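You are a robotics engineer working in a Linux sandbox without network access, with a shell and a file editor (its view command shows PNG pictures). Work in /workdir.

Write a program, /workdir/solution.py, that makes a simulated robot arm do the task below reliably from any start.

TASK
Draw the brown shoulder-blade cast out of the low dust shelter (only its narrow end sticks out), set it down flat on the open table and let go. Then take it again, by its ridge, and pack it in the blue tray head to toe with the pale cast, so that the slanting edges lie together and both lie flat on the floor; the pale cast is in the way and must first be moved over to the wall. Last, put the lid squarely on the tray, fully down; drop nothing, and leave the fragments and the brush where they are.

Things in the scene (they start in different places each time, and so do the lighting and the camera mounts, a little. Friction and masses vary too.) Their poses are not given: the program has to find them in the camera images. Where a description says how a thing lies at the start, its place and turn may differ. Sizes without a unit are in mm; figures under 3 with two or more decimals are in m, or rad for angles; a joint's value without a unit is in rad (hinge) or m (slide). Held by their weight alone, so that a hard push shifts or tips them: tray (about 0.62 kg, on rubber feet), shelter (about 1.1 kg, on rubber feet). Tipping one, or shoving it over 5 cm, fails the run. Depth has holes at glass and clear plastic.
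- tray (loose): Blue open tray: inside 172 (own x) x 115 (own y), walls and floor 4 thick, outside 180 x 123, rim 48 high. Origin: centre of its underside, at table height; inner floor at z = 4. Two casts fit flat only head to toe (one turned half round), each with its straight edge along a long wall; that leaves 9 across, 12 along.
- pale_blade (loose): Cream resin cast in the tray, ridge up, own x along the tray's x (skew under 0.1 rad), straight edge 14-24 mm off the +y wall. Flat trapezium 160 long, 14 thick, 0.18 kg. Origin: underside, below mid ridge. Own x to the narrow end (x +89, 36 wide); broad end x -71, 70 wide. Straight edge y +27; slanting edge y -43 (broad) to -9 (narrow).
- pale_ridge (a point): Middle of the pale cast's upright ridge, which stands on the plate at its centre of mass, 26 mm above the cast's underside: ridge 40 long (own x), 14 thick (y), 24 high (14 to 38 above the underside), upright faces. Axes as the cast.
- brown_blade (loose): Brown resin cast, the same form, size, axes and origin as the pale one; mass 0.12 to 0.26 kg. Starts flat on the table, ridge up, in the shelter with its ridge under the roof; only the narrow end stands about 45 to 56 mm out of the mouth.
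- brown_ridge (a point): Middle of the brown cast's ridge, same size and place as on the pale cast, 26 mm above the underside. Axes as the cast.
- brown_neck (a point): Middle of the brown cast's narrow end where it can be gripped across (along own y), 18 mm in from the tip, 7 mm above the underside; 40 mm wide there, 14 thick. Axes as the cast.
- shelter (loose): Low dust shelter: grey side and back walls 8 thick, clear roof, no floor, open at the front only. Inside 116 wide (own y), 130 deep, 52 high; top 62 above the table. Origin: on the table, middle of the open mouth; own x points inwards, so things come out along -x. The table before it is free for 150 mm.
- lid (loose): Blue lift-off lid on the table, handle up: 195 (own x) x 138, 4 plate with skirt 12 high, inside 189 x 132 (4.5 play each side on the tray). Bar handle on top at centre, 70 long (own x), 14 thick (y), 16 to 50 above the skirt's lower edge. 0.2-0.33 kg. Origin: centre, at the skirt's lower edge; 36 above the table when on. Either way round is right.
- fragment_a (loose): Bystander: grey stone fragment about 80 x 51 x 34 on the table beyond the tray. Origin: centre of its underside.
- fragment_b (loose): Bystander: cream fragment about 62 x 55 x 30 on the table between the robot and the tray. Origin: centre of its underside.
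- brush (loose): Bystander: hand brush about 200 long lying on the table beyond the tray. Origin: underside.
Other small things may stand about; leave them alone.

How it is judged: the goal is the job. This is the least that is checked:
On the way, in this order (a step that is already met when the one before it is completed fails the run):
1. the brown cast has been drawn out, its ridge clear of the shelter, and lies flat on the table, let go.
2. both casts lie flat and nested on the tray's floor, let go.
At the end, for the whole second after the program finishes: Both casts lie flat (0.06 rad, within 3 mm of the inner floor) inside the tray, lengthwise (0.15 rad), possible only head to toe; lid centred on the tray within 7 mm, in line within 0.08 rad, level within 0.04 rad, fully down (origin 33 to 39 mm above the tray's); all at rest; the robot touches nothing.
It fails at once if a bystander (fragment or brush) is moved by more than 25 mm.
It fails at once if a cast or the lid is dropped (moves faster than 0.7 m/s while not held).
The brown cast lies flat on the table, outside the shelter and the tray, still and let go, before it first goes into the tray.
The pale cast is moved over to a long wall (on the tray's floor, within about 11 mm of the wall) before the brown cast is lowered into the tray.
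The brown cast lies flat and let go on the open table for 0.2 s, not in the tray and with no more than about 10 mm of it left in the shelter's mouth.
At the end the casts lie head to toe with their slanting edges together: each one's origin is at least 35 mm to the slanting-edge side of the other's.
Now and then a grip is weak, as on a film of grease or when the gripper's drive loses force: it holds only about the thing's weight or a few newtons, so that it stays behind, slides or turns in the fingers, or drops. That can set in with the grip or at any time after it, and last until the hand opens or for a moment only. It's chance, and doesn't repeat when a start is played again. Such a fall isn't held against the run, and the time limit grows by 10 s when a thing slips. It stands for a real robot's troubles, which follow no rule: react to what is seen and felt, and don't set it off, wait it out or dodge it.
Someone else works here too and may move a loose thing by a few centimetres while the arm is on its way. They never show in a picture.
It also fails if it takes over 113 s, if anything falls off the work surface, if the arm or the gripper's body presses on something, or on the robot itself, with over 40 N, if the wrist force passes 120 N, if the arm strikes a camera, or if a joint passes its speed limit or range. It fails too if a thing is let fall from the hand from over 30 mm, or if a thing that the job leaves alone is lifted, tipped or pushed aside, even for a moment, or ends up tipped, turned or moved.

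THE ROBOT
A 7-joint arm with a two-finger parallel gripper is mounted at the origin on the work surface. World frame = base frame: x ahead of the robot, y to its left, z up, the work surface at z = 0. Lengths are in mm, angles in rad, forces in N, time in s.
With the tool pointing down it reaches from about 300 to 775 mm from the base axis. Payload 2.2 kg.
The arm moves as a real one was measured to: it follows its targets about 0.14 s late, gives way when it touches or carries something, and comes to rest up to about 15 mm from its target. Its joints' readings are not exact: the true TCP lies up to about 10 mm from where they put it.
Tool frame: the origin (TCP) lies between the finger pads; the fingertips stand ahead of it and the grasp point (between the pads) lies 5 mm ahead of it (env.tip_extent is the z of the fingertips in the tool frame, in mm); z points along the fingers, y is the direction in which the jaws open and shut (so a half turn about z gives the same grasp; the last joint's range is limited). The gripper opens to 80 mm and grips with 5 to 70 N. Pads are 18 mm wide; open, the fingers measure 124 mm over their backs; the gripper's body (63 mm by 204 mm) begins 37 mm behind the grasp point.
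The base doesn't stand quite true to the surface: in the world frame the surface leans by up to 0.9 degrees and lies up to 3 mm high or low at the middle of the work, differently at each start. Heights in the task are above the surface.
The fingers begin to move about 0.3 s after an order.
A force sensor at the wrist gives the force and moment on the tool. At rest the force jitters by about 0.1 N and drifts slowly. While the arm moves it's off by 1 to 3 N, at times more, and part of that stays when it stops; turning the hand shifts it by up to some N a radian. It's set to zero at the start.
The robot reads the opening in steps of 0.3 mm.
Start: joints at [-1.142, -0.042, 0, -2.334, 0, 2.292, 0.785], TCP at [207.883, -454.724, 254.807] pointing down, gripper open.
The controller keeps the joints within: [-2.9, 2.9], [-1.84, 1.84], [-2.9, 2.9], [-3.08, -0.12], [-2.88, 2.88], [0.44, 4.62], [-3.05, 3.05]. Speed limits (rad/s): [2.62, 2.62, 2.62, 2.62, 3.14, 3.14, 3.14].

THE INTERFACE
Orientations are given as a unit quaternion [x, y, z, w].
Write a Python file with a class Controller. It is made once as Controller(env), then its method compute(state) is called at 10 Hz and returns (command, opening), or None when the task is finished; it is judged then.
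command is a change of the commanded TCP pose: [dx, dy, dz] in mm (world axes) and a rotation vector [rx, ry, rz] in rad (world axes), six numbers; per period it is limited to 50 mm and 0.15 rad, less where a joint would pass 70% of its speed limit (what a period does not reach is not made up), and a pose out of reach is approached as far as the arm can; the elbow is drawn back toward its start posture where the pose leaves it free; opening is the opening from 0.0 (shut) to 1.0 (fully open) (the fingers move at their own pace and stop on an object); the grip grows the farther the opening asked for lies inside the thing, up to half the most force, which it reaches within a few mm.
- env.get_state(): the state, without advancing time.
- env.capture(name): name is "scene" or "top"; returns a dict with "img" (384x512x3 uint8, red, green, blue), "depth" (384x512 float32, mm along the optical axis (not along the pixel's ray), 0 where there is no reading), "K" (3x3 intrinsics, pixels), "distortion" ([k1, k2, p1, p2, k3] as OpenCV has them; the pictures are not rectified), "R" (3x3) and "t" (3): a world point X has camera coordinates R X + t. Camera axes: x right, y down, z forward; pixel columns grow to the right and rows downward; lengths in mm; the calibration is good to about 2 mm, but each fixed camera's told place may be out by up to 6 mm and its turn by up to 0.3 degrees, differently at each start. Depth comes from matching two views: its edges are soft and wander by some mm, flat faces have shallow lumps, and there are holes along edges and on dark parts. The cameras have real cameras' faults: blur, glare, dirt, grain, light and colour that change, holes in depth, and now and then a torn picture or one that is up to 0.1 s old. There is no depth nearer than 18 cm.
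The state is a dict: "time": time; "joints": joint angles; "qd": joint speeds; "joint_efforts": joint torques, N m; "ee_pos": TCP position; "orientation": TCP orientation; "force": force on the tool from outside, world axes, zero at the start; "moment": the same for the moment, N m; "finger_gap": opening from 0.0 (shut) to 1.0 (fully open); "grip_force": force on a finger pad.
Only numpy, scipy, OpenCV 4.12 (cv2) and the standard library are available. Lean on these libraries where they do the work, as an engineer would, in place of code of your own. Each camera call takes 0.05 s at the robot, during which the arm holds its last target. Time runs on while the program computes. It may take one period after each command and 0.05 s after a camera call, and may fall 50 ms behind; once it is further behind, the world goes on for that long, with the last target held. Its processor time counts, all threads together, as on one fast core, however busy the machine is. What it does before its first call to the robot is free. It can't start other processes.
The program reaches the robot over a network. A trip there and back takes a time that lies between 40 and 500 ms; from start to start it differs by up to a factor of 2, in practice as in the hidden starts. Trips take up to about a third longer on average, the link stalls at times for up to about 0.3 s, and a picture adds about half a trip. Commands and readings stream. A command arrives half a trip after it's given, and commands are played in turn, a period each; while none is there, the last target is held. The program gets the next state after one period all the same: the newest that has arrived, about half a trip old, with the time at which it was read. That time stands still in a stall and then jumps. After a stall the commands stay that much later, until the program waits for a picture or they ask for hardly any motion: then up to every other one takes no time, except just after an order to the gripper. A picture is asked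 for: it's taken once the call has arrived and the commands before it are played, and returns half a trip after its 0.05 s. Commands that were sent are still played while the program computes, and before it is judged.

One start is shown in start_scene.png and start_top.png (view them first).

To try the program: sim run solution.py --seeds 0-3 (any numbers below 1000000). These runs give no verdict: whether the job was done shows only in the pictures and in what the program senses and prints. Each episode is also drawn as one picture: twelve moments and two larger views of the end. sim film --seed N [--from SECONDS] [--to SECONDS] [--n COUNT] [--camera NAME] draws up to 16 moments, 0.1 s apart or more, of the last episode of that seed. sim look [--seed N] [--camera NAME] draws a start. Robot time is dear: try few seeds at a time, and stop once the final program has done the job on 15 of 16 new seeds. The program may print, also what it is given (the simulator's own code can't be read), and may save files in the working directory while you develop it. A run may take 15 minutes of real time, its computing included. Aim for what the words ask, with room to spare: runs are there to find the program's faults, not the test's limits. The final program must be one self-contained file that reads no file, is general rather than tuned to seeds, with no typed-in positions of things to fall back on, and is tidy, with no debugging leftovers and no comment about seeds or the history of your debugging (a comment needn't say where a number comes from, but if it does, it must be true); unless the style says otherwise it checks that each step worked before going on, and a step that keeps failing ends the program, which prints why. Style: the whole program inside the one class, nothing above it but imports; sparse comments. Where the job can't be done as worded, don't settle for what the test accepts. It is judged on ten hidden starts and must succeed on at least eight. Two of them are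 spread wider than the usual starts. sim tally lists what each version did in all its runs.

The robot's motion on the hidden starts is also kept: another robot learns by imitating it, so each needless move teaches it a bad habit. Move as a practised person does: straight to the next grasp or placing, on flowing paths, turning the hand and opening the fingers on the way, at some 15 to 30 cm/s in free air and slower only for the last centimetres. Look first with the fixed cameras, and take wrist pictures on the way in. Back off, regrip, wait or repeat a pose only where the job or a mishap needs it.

View /workdir/start_scene.png

View /workdir/start_top.png

```bash
cd /workdir; ls -la; sim --help; sim run --help; sim film --help; sim look --help; nproc; python3 -V; python3 -c "import scipy,numpy,cv2;print(scipy.__version__,numpy.__version__,cv2.__version__)"; python3 -c "import matplotlib"
```

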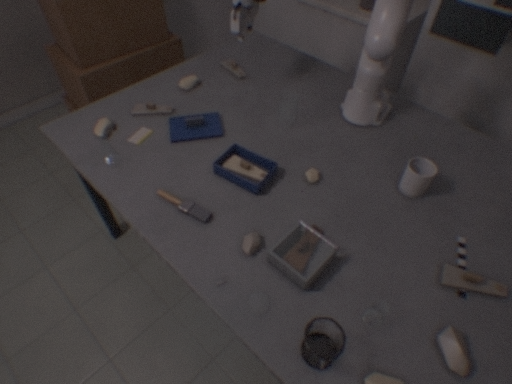

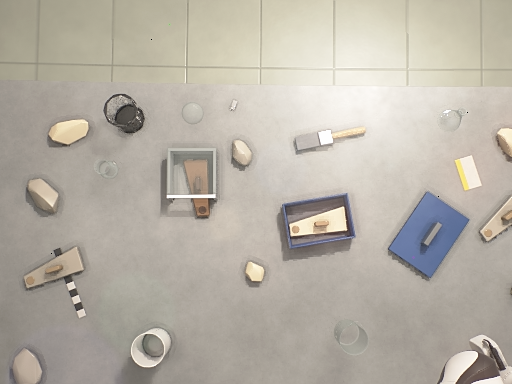

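```text
total 484
drwxr-xr-x  3 agent agent   4096 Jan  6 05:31 .
drwxr-xr-x 23 root  root    4096 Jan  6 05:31 ..
drwxr-xr-x  2 agent agent   4096 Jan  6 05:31 pics
-rw-r--r--  1 agent agent 259720 Jan  1  1970 start_scene.png
-rw-r--r--  1 agent agent 219919 Jan  1  1970 start_top.png
usage: sim [-h] {run,look,film,tally} ...

positional arguments:
  {run,look,film,tally}

options:
  -h, --help            show this help message and exit
usage: sim run [-h] [--seeds SEEDS] [--film] program

positional arguments:
  program

options:
  -h, --help     show this help message and exit
  --seeds SEEDS
  --film
usage: sim film [-h] [--seed SEED] [--from START] [--to STOP] [--n N]
                [--camera CAMERA]

options:
  -h, --help       show this help message and exit
  --seed SEED
  --from START
  --to STOP
  --n N
  --camera CAMERA
usage: sim look [-h] [--seed SEED] [--camera CAMERA]

options:
  -h, --help       show this help message and exit
  --seed SEED
  --camera CAMERA
4
Python 3.13.15
1.16.1 2.3.5 4.12.0
Traceback (most recent call last):
  File "<string>", line 1, in <module>
    import matplotlib
ModuleNotFoundError: No module named 'matplotlib'
```

```bash
cd /workdir; mkdir -p data; cat > grab.py <<'E'
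import numpy as np, pickle, time, os
class Controller:
    def __init__(s, env):
        s.env=env
        print([a for a in dir(env) if not a.startswith('_')], env.tip_extent)
        out=[]
        st=env.get_state(); print(st)
        for i in range(3):
            for n in ('top','scene'):
                out.append((n,env.capture(n)))
                print(n, env.get_state()['time'])
        k=len(os.listdir('/workdir/data'))
        pickle.dump(out,open('/workdir/data/g%d.pkl'%time.time_ns(),'wb'))
        for n,c in out[:2]: print({k:v for k,v in c.items() if k not in('img','depth')})
    def compute(s,st): return None
E
sim run grab.py --seeds 0-1; ls -la data pics
```

```text
seed 0: ran (3.03 s)
  peaks (forces smoothed over 0.04 s; joint_speed as a share of its limit): {'wrist_N': 0.05, 'joint_speed': 0.0}
  printed:
    ['MotionError', 'capture', 'get_state', 'tip_extent'] 13.6
    {'time': 0.0, 'joints': array([-1.14210454e+00, -4.07275591e-02,  1.28820014e-04, -2.33393391e+00,
           -9.66186425e-08,  2.29224863e+00,  7.85408387e-01]), 'qd': array([-0.00158933, -0.00062885, -0.00125159, -0.00030122,  0.00063488,
            0.00223096,  0.00022045]), 'joint_efforts': array([-1.50578408e-01, -2.67506826e+01, -9.43869471e-02,  2.08929510e+01,
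            4.73514734e-01,  2.32361309e+00, -1.15186851e-02]), 'ee_pos': array([ 207.89846891, -454.72783804,  254.40681955]), 'orientation': array([ 8.41364299e-01, -5.40468211e-01, -4.04336029e-04, -2.56567270e-04]), 'force': array([0., 0., 0.]), 'moment': array([-0.00173455, -0.00112197, -0.00260904]), 'grip_force': 0.0, 'finger_gap': 1.0001490683229814}
    top 0.2167
    scene 0.5
    top 0.7917
    scene 1.0833
    top 1.3667
    scene 1.6583
    {'K': array([[529.76,   0.  , 269.66],
           [  0.  , 529.76, 205.58],
           [  0.  ,   0.  ,   1.  ]]), 'distortion': array([0.0486, 0.    , 0.    , 0.    , 0.    ]), 'R': array([[-0.00734639, -0.99994792, -0.00708502],
           [-0.99516588,  0.00800478, -0.09788151],
           [ 0.09793313,  0.00633169, -0.99517286]]), 't': array([  22.06407746,  615.85739188, 1438.19287533])}
    {'K': array([[343.84,   0.  , 256.3 ],
           [  0.  , 343.68, 191.82],
           [  0.  ,   0.  ,   1.  ]]), 'distortion': array([-0.028 ,  0.0185,  0.    ,  0.    ,  0.    ]), 'R': array([[-0.694415  ,  0.71943498,  0.01418176],
           [ 0.55336204,  0.54650851, -0.62858484],
           [-0.45997637, -0.42865109, -0.77761171]]), 't': array([ 391.14555954, -320.44168864, 1417.48879736])}
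seed 1: ran (2.91 s)
  peaks (forces smoothed over 0.04 s; joint_speed as a share of its limit): {'wrist_N': 0.05, 'joint_speed': 0.0}
  printed:
    ['MotionError', 'capture', 'get_state', 'tip_extent'] 13.6
    {'time': 0.0, 'joints': array([-1.14209901e+00, -4.07183551e-02,  1.01076694e-04, -2.33393817e+00,
            1.39340447e-06,  2.29226499e+00,  7.85397739e-01]), 'qd': array([-0.00136555, -0.00060388,  0.00166662,  0.00132851,  0.00110969,
            0.00125252,  0.00060627]), 'joint_efforts': array([ 2.64367516e-01, -2.67589171e+01,  3.54314863e-01,  2.09342242e+01,
            5.26254544e-01,  2.34326406e+00, -1.29505696e-02]), 'ee_pos': array([ 207.88898491, -454.73321406,  254.40181851]), 'orientation': array([ 8.41360916e-01, -5.40473479e-01, -4.02506819e-04, -2.56737991e-04]), 'force': array([0., 0., 0.]), 'moment': array([ 0.00257462, -0.00589062,  0.0017428 ]), 'grip_force': 0.0, 'finger_gap': 1.0001490683229814}
    top 0.2
    scene 0.4667
    top 0.7333
    scene 1.0083
    top 1.2667
    scene 1.5333
    {'K': array([[529.76,   0.  , 269.66],
           [  0.  , 529.76, 205.58],
           [  0.  ,   0.  ,   1.  ]]), 'distortion': array([0.0486, 0.    , 0.    , 0.    , 0.    ]), 'R': array([[-2.01327979e-02, -9.99793727e-01, -2.67836698e-03],
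           [-9.95449960e-01,  2.02947335e-02, -9.30994115e-02],
           [ 9.31345644e-02,  7.91828666e-04, -9.95653216e-01]]), 't': array([  45.86321829,  611.01657234, 1461.14064839])}
    {'K': array([[343.84,   0.  , 256.3 ],
           [  0.  , 343.68, 191.82],
           [  0.  ,   0.  ,   1.  ]]), 'distortion': array([-0.028 ,  0.0185,  0.    ,  0.    ,  0.    ]), 'R': array([[-0.66838841,  0.74369057,  0.01346372],
           [ 0.56349558,  0.51808839, -0.64347273],
           [-0.48552   , -0.42250296, -0.76535062]]), 't': array([ 370.26678711, -337.75229539, 1392.7627979 ])}
2 run
data:
total 16144
drwxr-xr-x 2 agent agent    4096 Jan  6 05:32 .
drwxr-xr-x 4 agent agent    4096 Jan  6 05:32 ..
-rw-r--r-- 1 agent agent 8260441 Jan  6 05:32 g1799213540973234981.pkl
-rw-r--r-- 1 agent agent 8260441 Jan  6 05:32 g1799213541037714268.pkl

pics:
total 8
drwxr-xr-x 2 agent agent 4096 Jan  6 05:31 .
drwxr-xr-x 4 agent agent 4096 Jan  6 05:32 ..
```

```bash
cd /workdir; sim run grab.py --seeds 2-9 | grep -E "seed|^    top" | head -40; cat > viz.py <<'E'
import numpy as np,cv2,pickle,glob,sys
def cloud(c):
    h,w=c['depth'].shape
    u,v=np.meshgrid(np.arange(w),np.arange(h))
    p=cv2.undistortPoints(np.stack([u,v],-1).reshape(-1,1,2).astype(np.float32),c['K'],c['distortion']).reshape(h,w,2)
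    X=np.dstack([p,np.ones((h,w))])*c['depth'][...,None]
    return (X-c['t'])@c['R']
fs=sorted(glob.glob('data/g*.pkl'))
if __name__=='__main__':
  ims=[]
  for f in fs:
    d=pickle.load(open(f,'rb')); ims.append(d[0][1]['img'][...,::-1])
  ims+= [ims[0]*0]*2
  cv2.imwrite('pics/all.png',np.vstack([np.hstack(ims[i:i+3]) for i in (0,3,6,9)]))
  d=pickle.load(open(fs[0],'rb'))
  rows=[]
  for n,c in d[:2]:
    P=cloud(c); z=cv2.applyColorMap(np.clip((P[...,2]+15)*3,0,255).astype(np.uint8),cv2.COLORMAP_TURBO); z[c['depth']==0]=0
    sl=(slice(110,300),slice(140,490)) if n=='top' else (slice(100,310),slice(140,360))
    rows.append([c['img'][...,::-1][sl],z[sl]])
    cv2.imwrite('pics/%s.png'%n,cv2.resize((np.vstack if n=='top' else np.hstack)(rows[-1]),None,fx=4,fy=4,interpolation=cv2.INTER_NEAREST))
E
python3 viz.py
```

View /workdir/pics/all.png

View /workdir/pics/top.png

View /workdir/pics/scene.png

```text
seed 2: ran (3.37 s)
    top 0.2417
    top 0.9333
    top 1.625
seed 3: ran (3.67 s)
    top 0.275
    top 1.075
    top 1.8583
seed 4: ran (3.7 s)
    top 0.2833
    top 1.0833
    top 1.8833
seed 5: ran (2.69 s)
    top 0.175
    top 0.6333
    top 1.1
seed 6: ran (3.52 s)
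    top 0.2667
    top 1.0
    top 1.7417
seed 7: ran (3.29 s)
    top 0.2417
    top 0.9
    top 1.5667
seed 8: ran (3.26 s)
    top 0.2333
    top 0.8833
    top 1.5333
seed 9: ran (2.79 s)
    top 0.1833
    top 0.6833
    top 1.175
```

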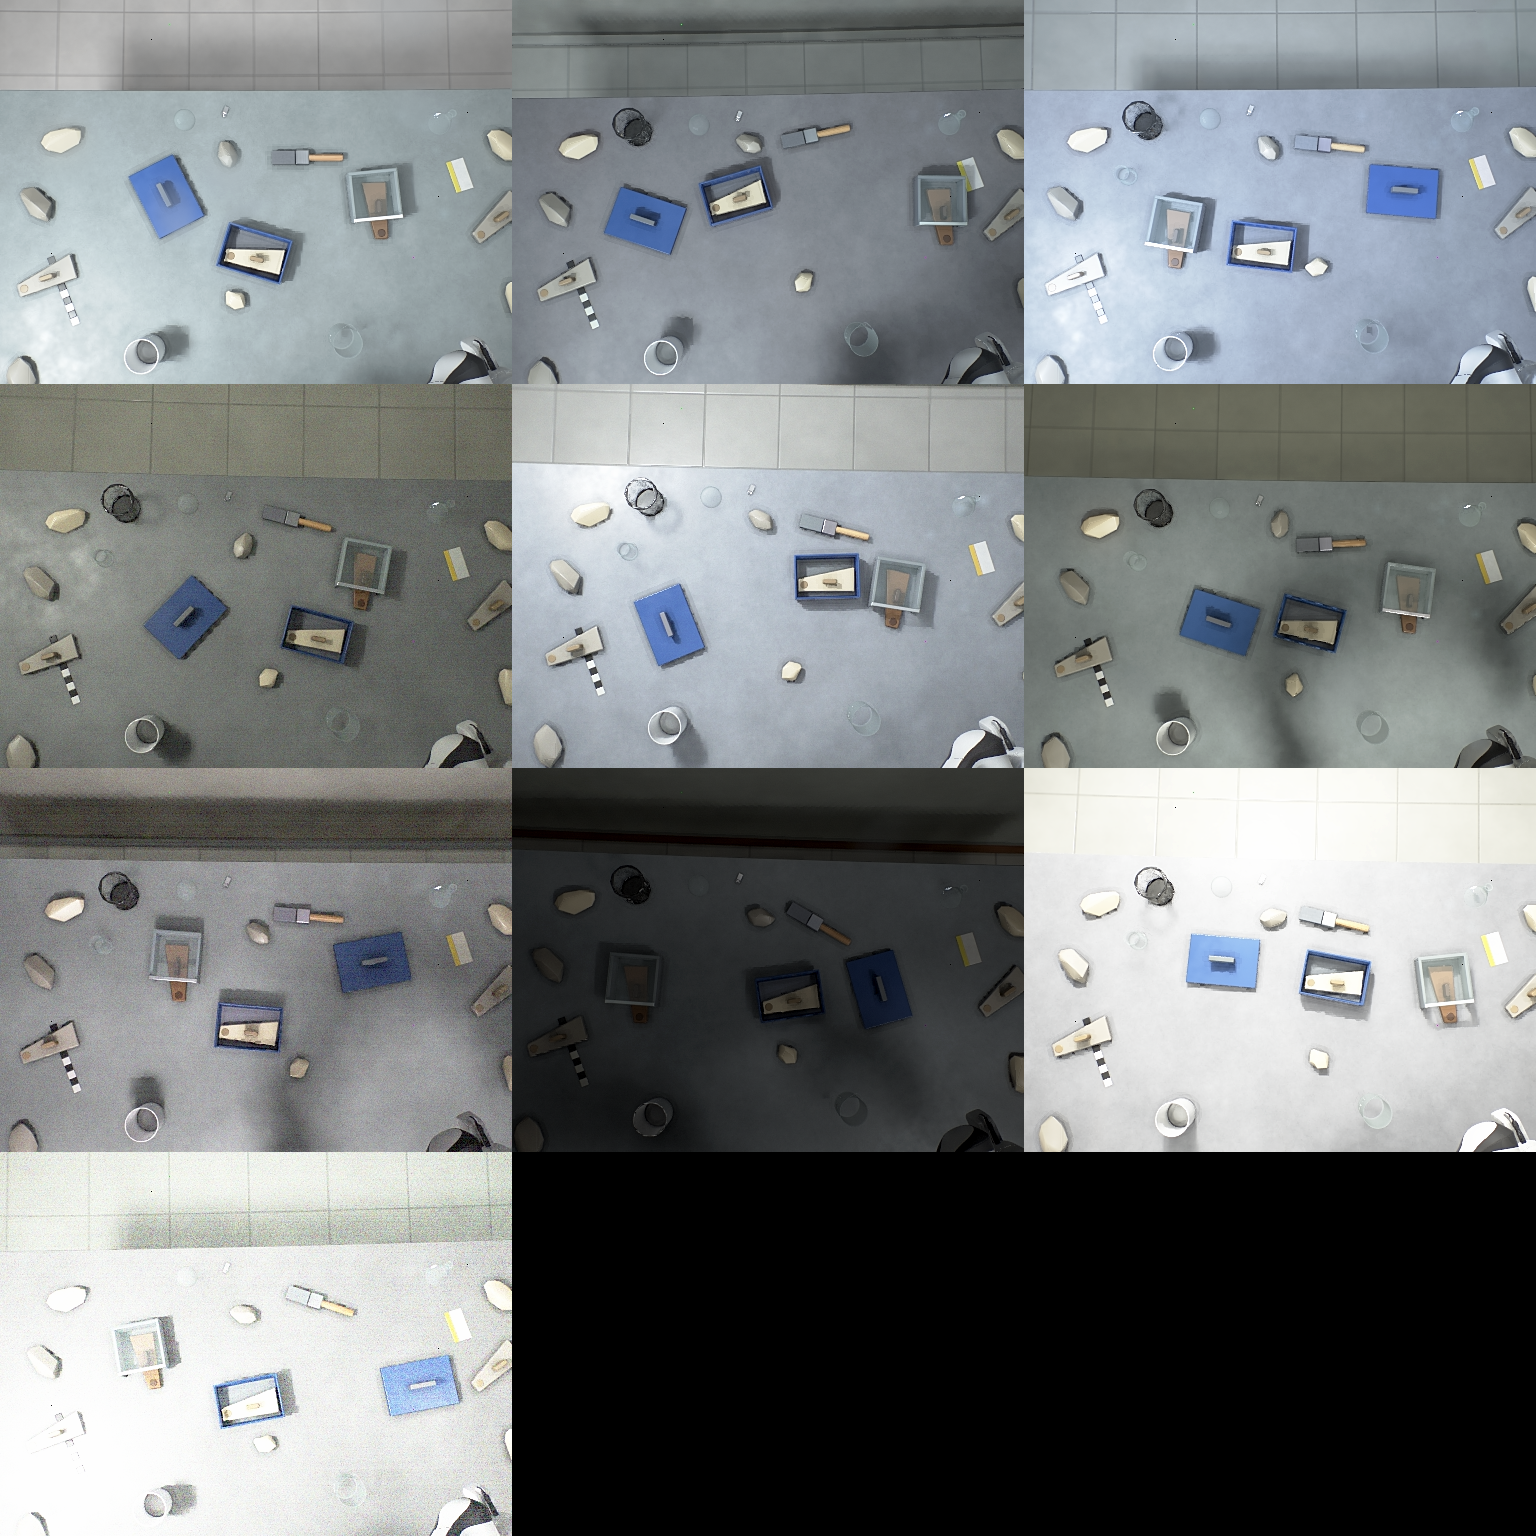

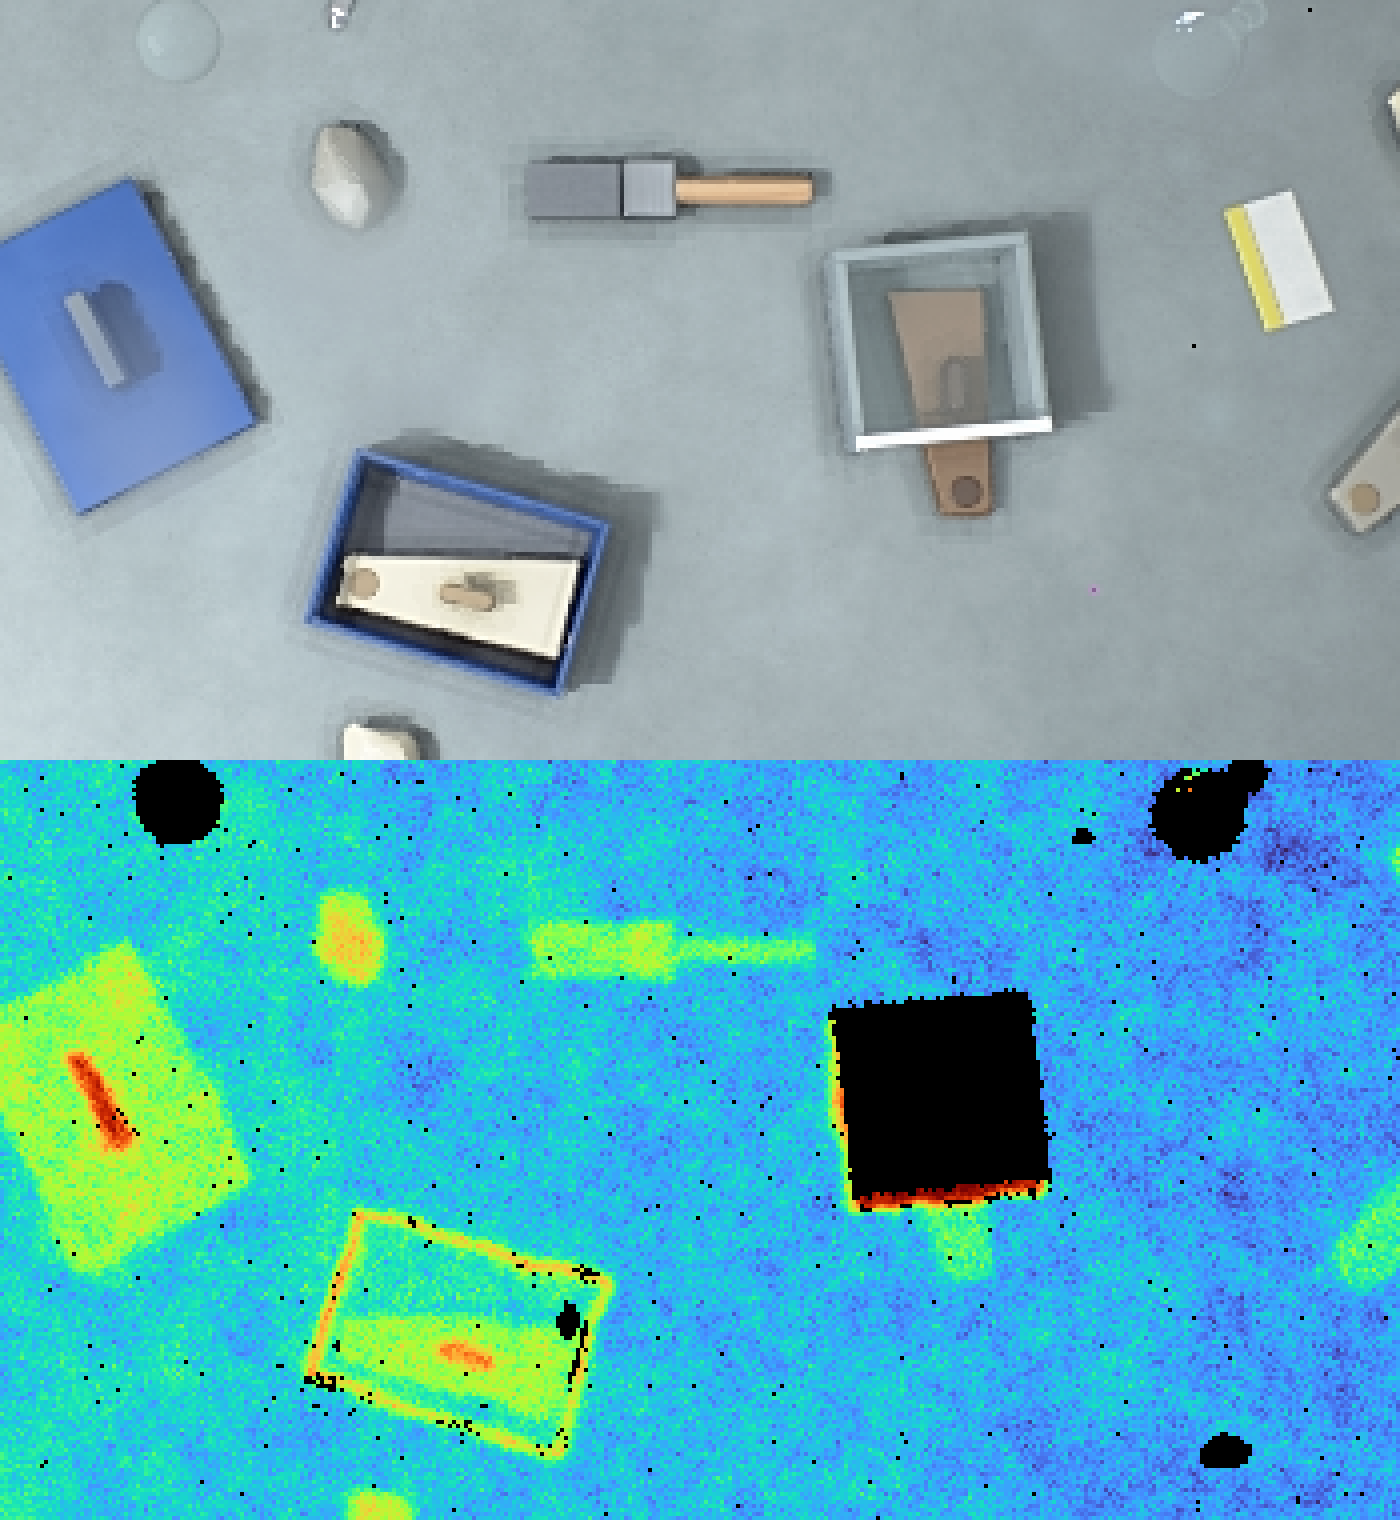

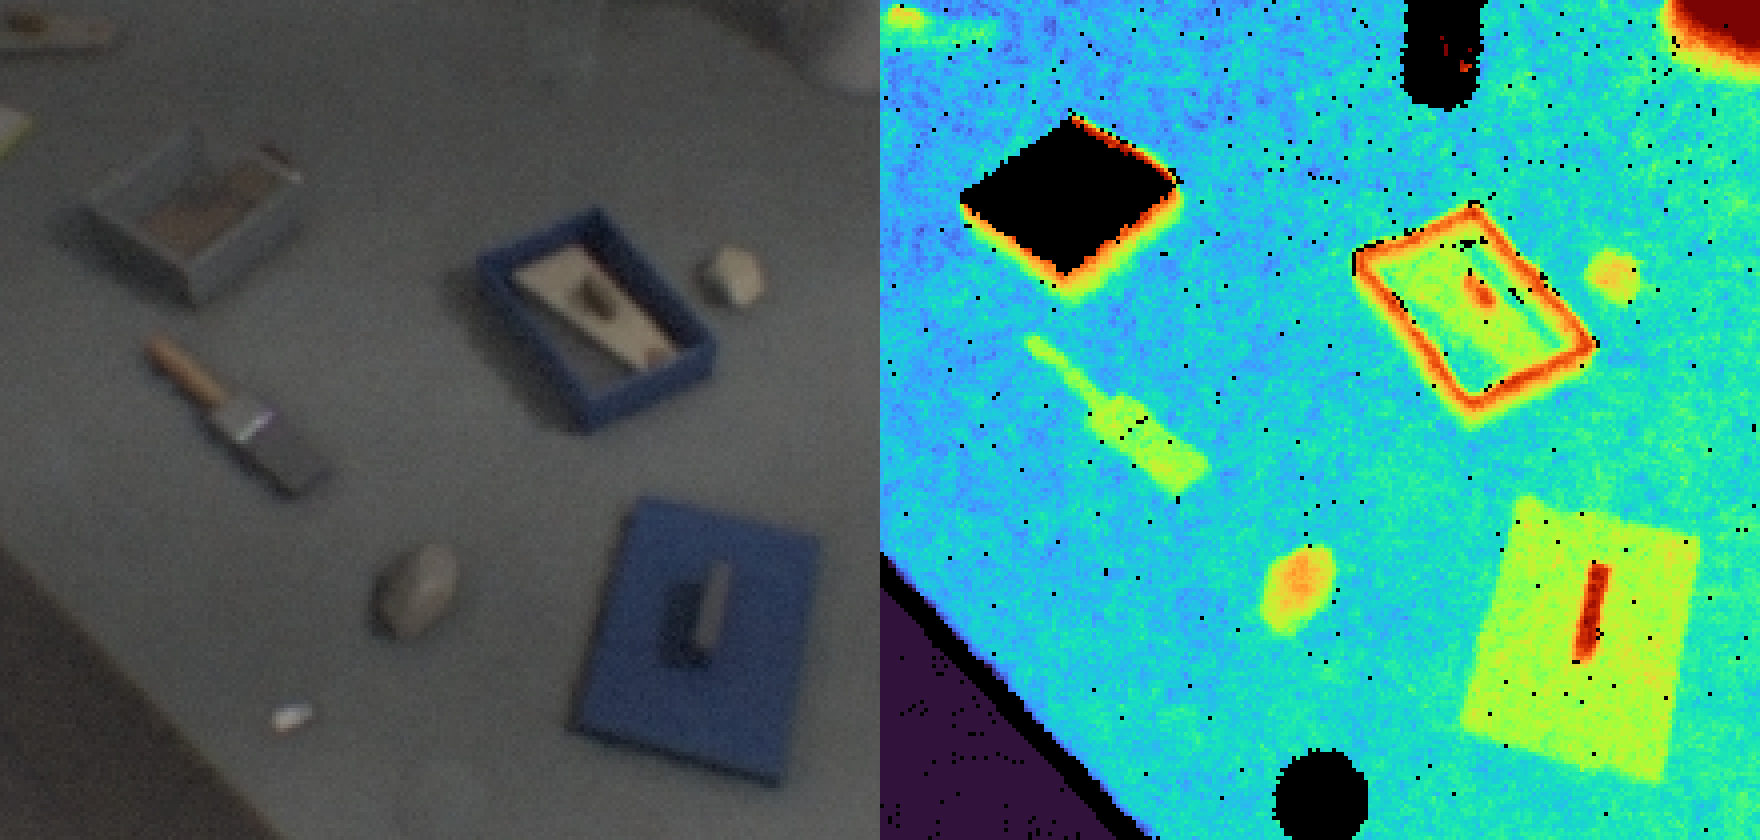

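```bash
cd /workdir; cat > v2.py <<'E'
from viz import *
rows=[];rows2=[]
for k,f in enumerate(fs):
    d=pickle.load(open(f,'rb'))
    for n,c in d[:2]:
        P=cloud(c); ok=(c['depth']>0)&(abs(P[...,2])<25)&(P[...,0]>300)&(P[...,0]<750)&(abs(P[...,1])<500)
        for _ in range(4):
            A=np.c_[P[ok][:,:2]-[550,0],np.ones(ok.sum())]; w=np.linalg.lstsq(A,P[ok][:,2],rcond=None)[0]
            h=P[...,2]-(P[...,:2]-[550,0])@w[:2]-w[2]; ok&=abs(h)<2.5*h[ok].std()
        im=c['img'].astype(np.float32); tab=np.median(im[ok],0)
        print(k,n,(w*[1000,1000,1]).round(1),h[ok].std().round(2),tab,(-c['R'].T@c['t']).round(), [np.median(x[1]['img'][ok]) for x in d if x[0]==n])
        im=im/tab
        warm=(im[...,0]-im[...,2])/(im.sum(2)/3+0.3)
        g=cv2.cvtColor(np.clip(128+warm*250,0,255).astype(np.uint8),cv2.COLOR_GRAY2BGR)
        sl=(slice(120,300),slice(80,480)) if n=='top' else (slice(90,330),slice(100,400))
        if k in(3,5,7,8,9): (rows if n=='top' else rows2).append(np.hstack([np.clip(im*140,0,255).astype(np.uint8)[...,::-1][sl],g[sl]]))
cv2.imwrite('pics/a.png',cv2.resize(np.vstack(rows),None,fx=2,fy=2))
cv2.imwrite('pics/b.png',cv2.resize(np.vstack(rows2[::2]),None,fx=2.5,fy=2.5))
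E
python3 v2.py
```

View /workdir/pics/a.png

View /workdir/pics/b.png

```text
0 top [1.3 9.3 7.7] 3.94 [168. 181. 185.] [ 472.    8. 1492.] [np.float64(179.0), np.float64(197.0), np.float64(197.0)]
0 scene [-4.9 11.9 10.1] 2.75 [81. 82. 81.] [1101.  501.  895.] [np.float64(82.0), np.float64(79.0), np.float64(80.0)]
1 top [-12.    6.5   1.5] 4.24 [128. 134. 142.] [ 473.   32. 1512.] [np.float64(135.0), np.float64(100.0), np.float64(135.0)]
1 scene [-7.1  6.  -1.5] 3.53 [55. 54. 55.] [1114.  488.  844.] [np.float64(55.0), np.float64(54.0), np.float64(54.0)]
2 top [ 0.7 13.1 -1.3] 4.09 [168. 182. 204.] [ 465.   24. 1500.] [np.float64(183.0), np.float64(183.0), np.float64(109.0)]
2 scene [-2.7 10.4  0.3] 2.7 [61. 57. 57.] [1107.  485.  880.] [np.float64(58.0), np.float64(58.0), np.float64(58.0)]
3 top [ 7.2 11.   7.7] 4.03 [108. 111. 107.] [ 462.   32. 1515.] [np.float64(109.0), np.float64(116.0), np.float64(117.0)]
3 scene [ 1.4 15.7 -8.8] 2.85 [65. 65. 64.] [1118.  506.  880.] [np.float64(64.0), np.float64(64.0), np.float64(64.0)]
4 top [16.3  1.7 -1.1] 4.23 [173. 181. 191.] [ 456.   25. 1512.] [np.float64(181.0), np.float64(181.0), np.float64(181.0)]
4 scene [16.3  3.2 -5.3] 2.9 [72. 69. 72.] [1106.  496.  883.] [np.float64(71.0), np.float64(72.0), np.float64(72.0)]
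5 top [-11.1  -1.4  -1.1] 4.33 [118. 124. 121.] [ 469.   22. 1518.] [np.float64(121.0), np.float64(155.0), np.float64(159.0)]
5 scene [-11.6  -2.    6.4] 2.7 [52. 51. 53.] [1125.  527.  873.] [np.float64(52.0), np.float64(53.0), np.float64(52.0)]
6 top [-8.7 -1.5  6.9] 3.95 [144. 145. 147.] [ 508.   13. 1507.] [np.float64(145.0), np.float64(191.0), np.float64(135.0)]
6 scene [-9.7  2.   4.8] 2.75 [85. 79. 77.] [1112.  501.  880.] [np.float64(80.0), np.float64(80.0), np.float64(80.0)]
7 top [-5.3 -0.9  5.8] 3.97 [39. 42. 43.] [ 494.   41. 1506.] [np.float64(41.0), np.float64(77.0), np.float64(78.0)]
7 scene [-3.  -5.5 -1.8] 2.65 [85. 84. 90.] [1138.  509.  846.] [np.float64(87.0), np.float64(87.0), np.float64(87.0)]
8 top [13.3 11.7 -6. ] 4.22 [231. 231. 231.] [ 441.    3. 1494.] [np.float64(231.0), np.float64(169.0), np.float64(170.0)]
8 scene [ 4.5 12.5  2.2] 2.65 [34. 31. 34.] [1089.  481.  860.] [np.float64(33.0), np.float64(33.0), np.float64(33.0)]
9 top [-10.7  -7.2   1.9] 4.26 [241. 242. 241.] [ 480.   38. 1515.] [np.float64(241.0), np.float64(241.0), np.float64(241.0)]
9 scene [-8.9 -1.4 -2. ] 2.7 [85. 77. 75.] [1117.  520.  853.] [np.float64(79.0), np.float64(79.0), np.float64(79.0)]
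```

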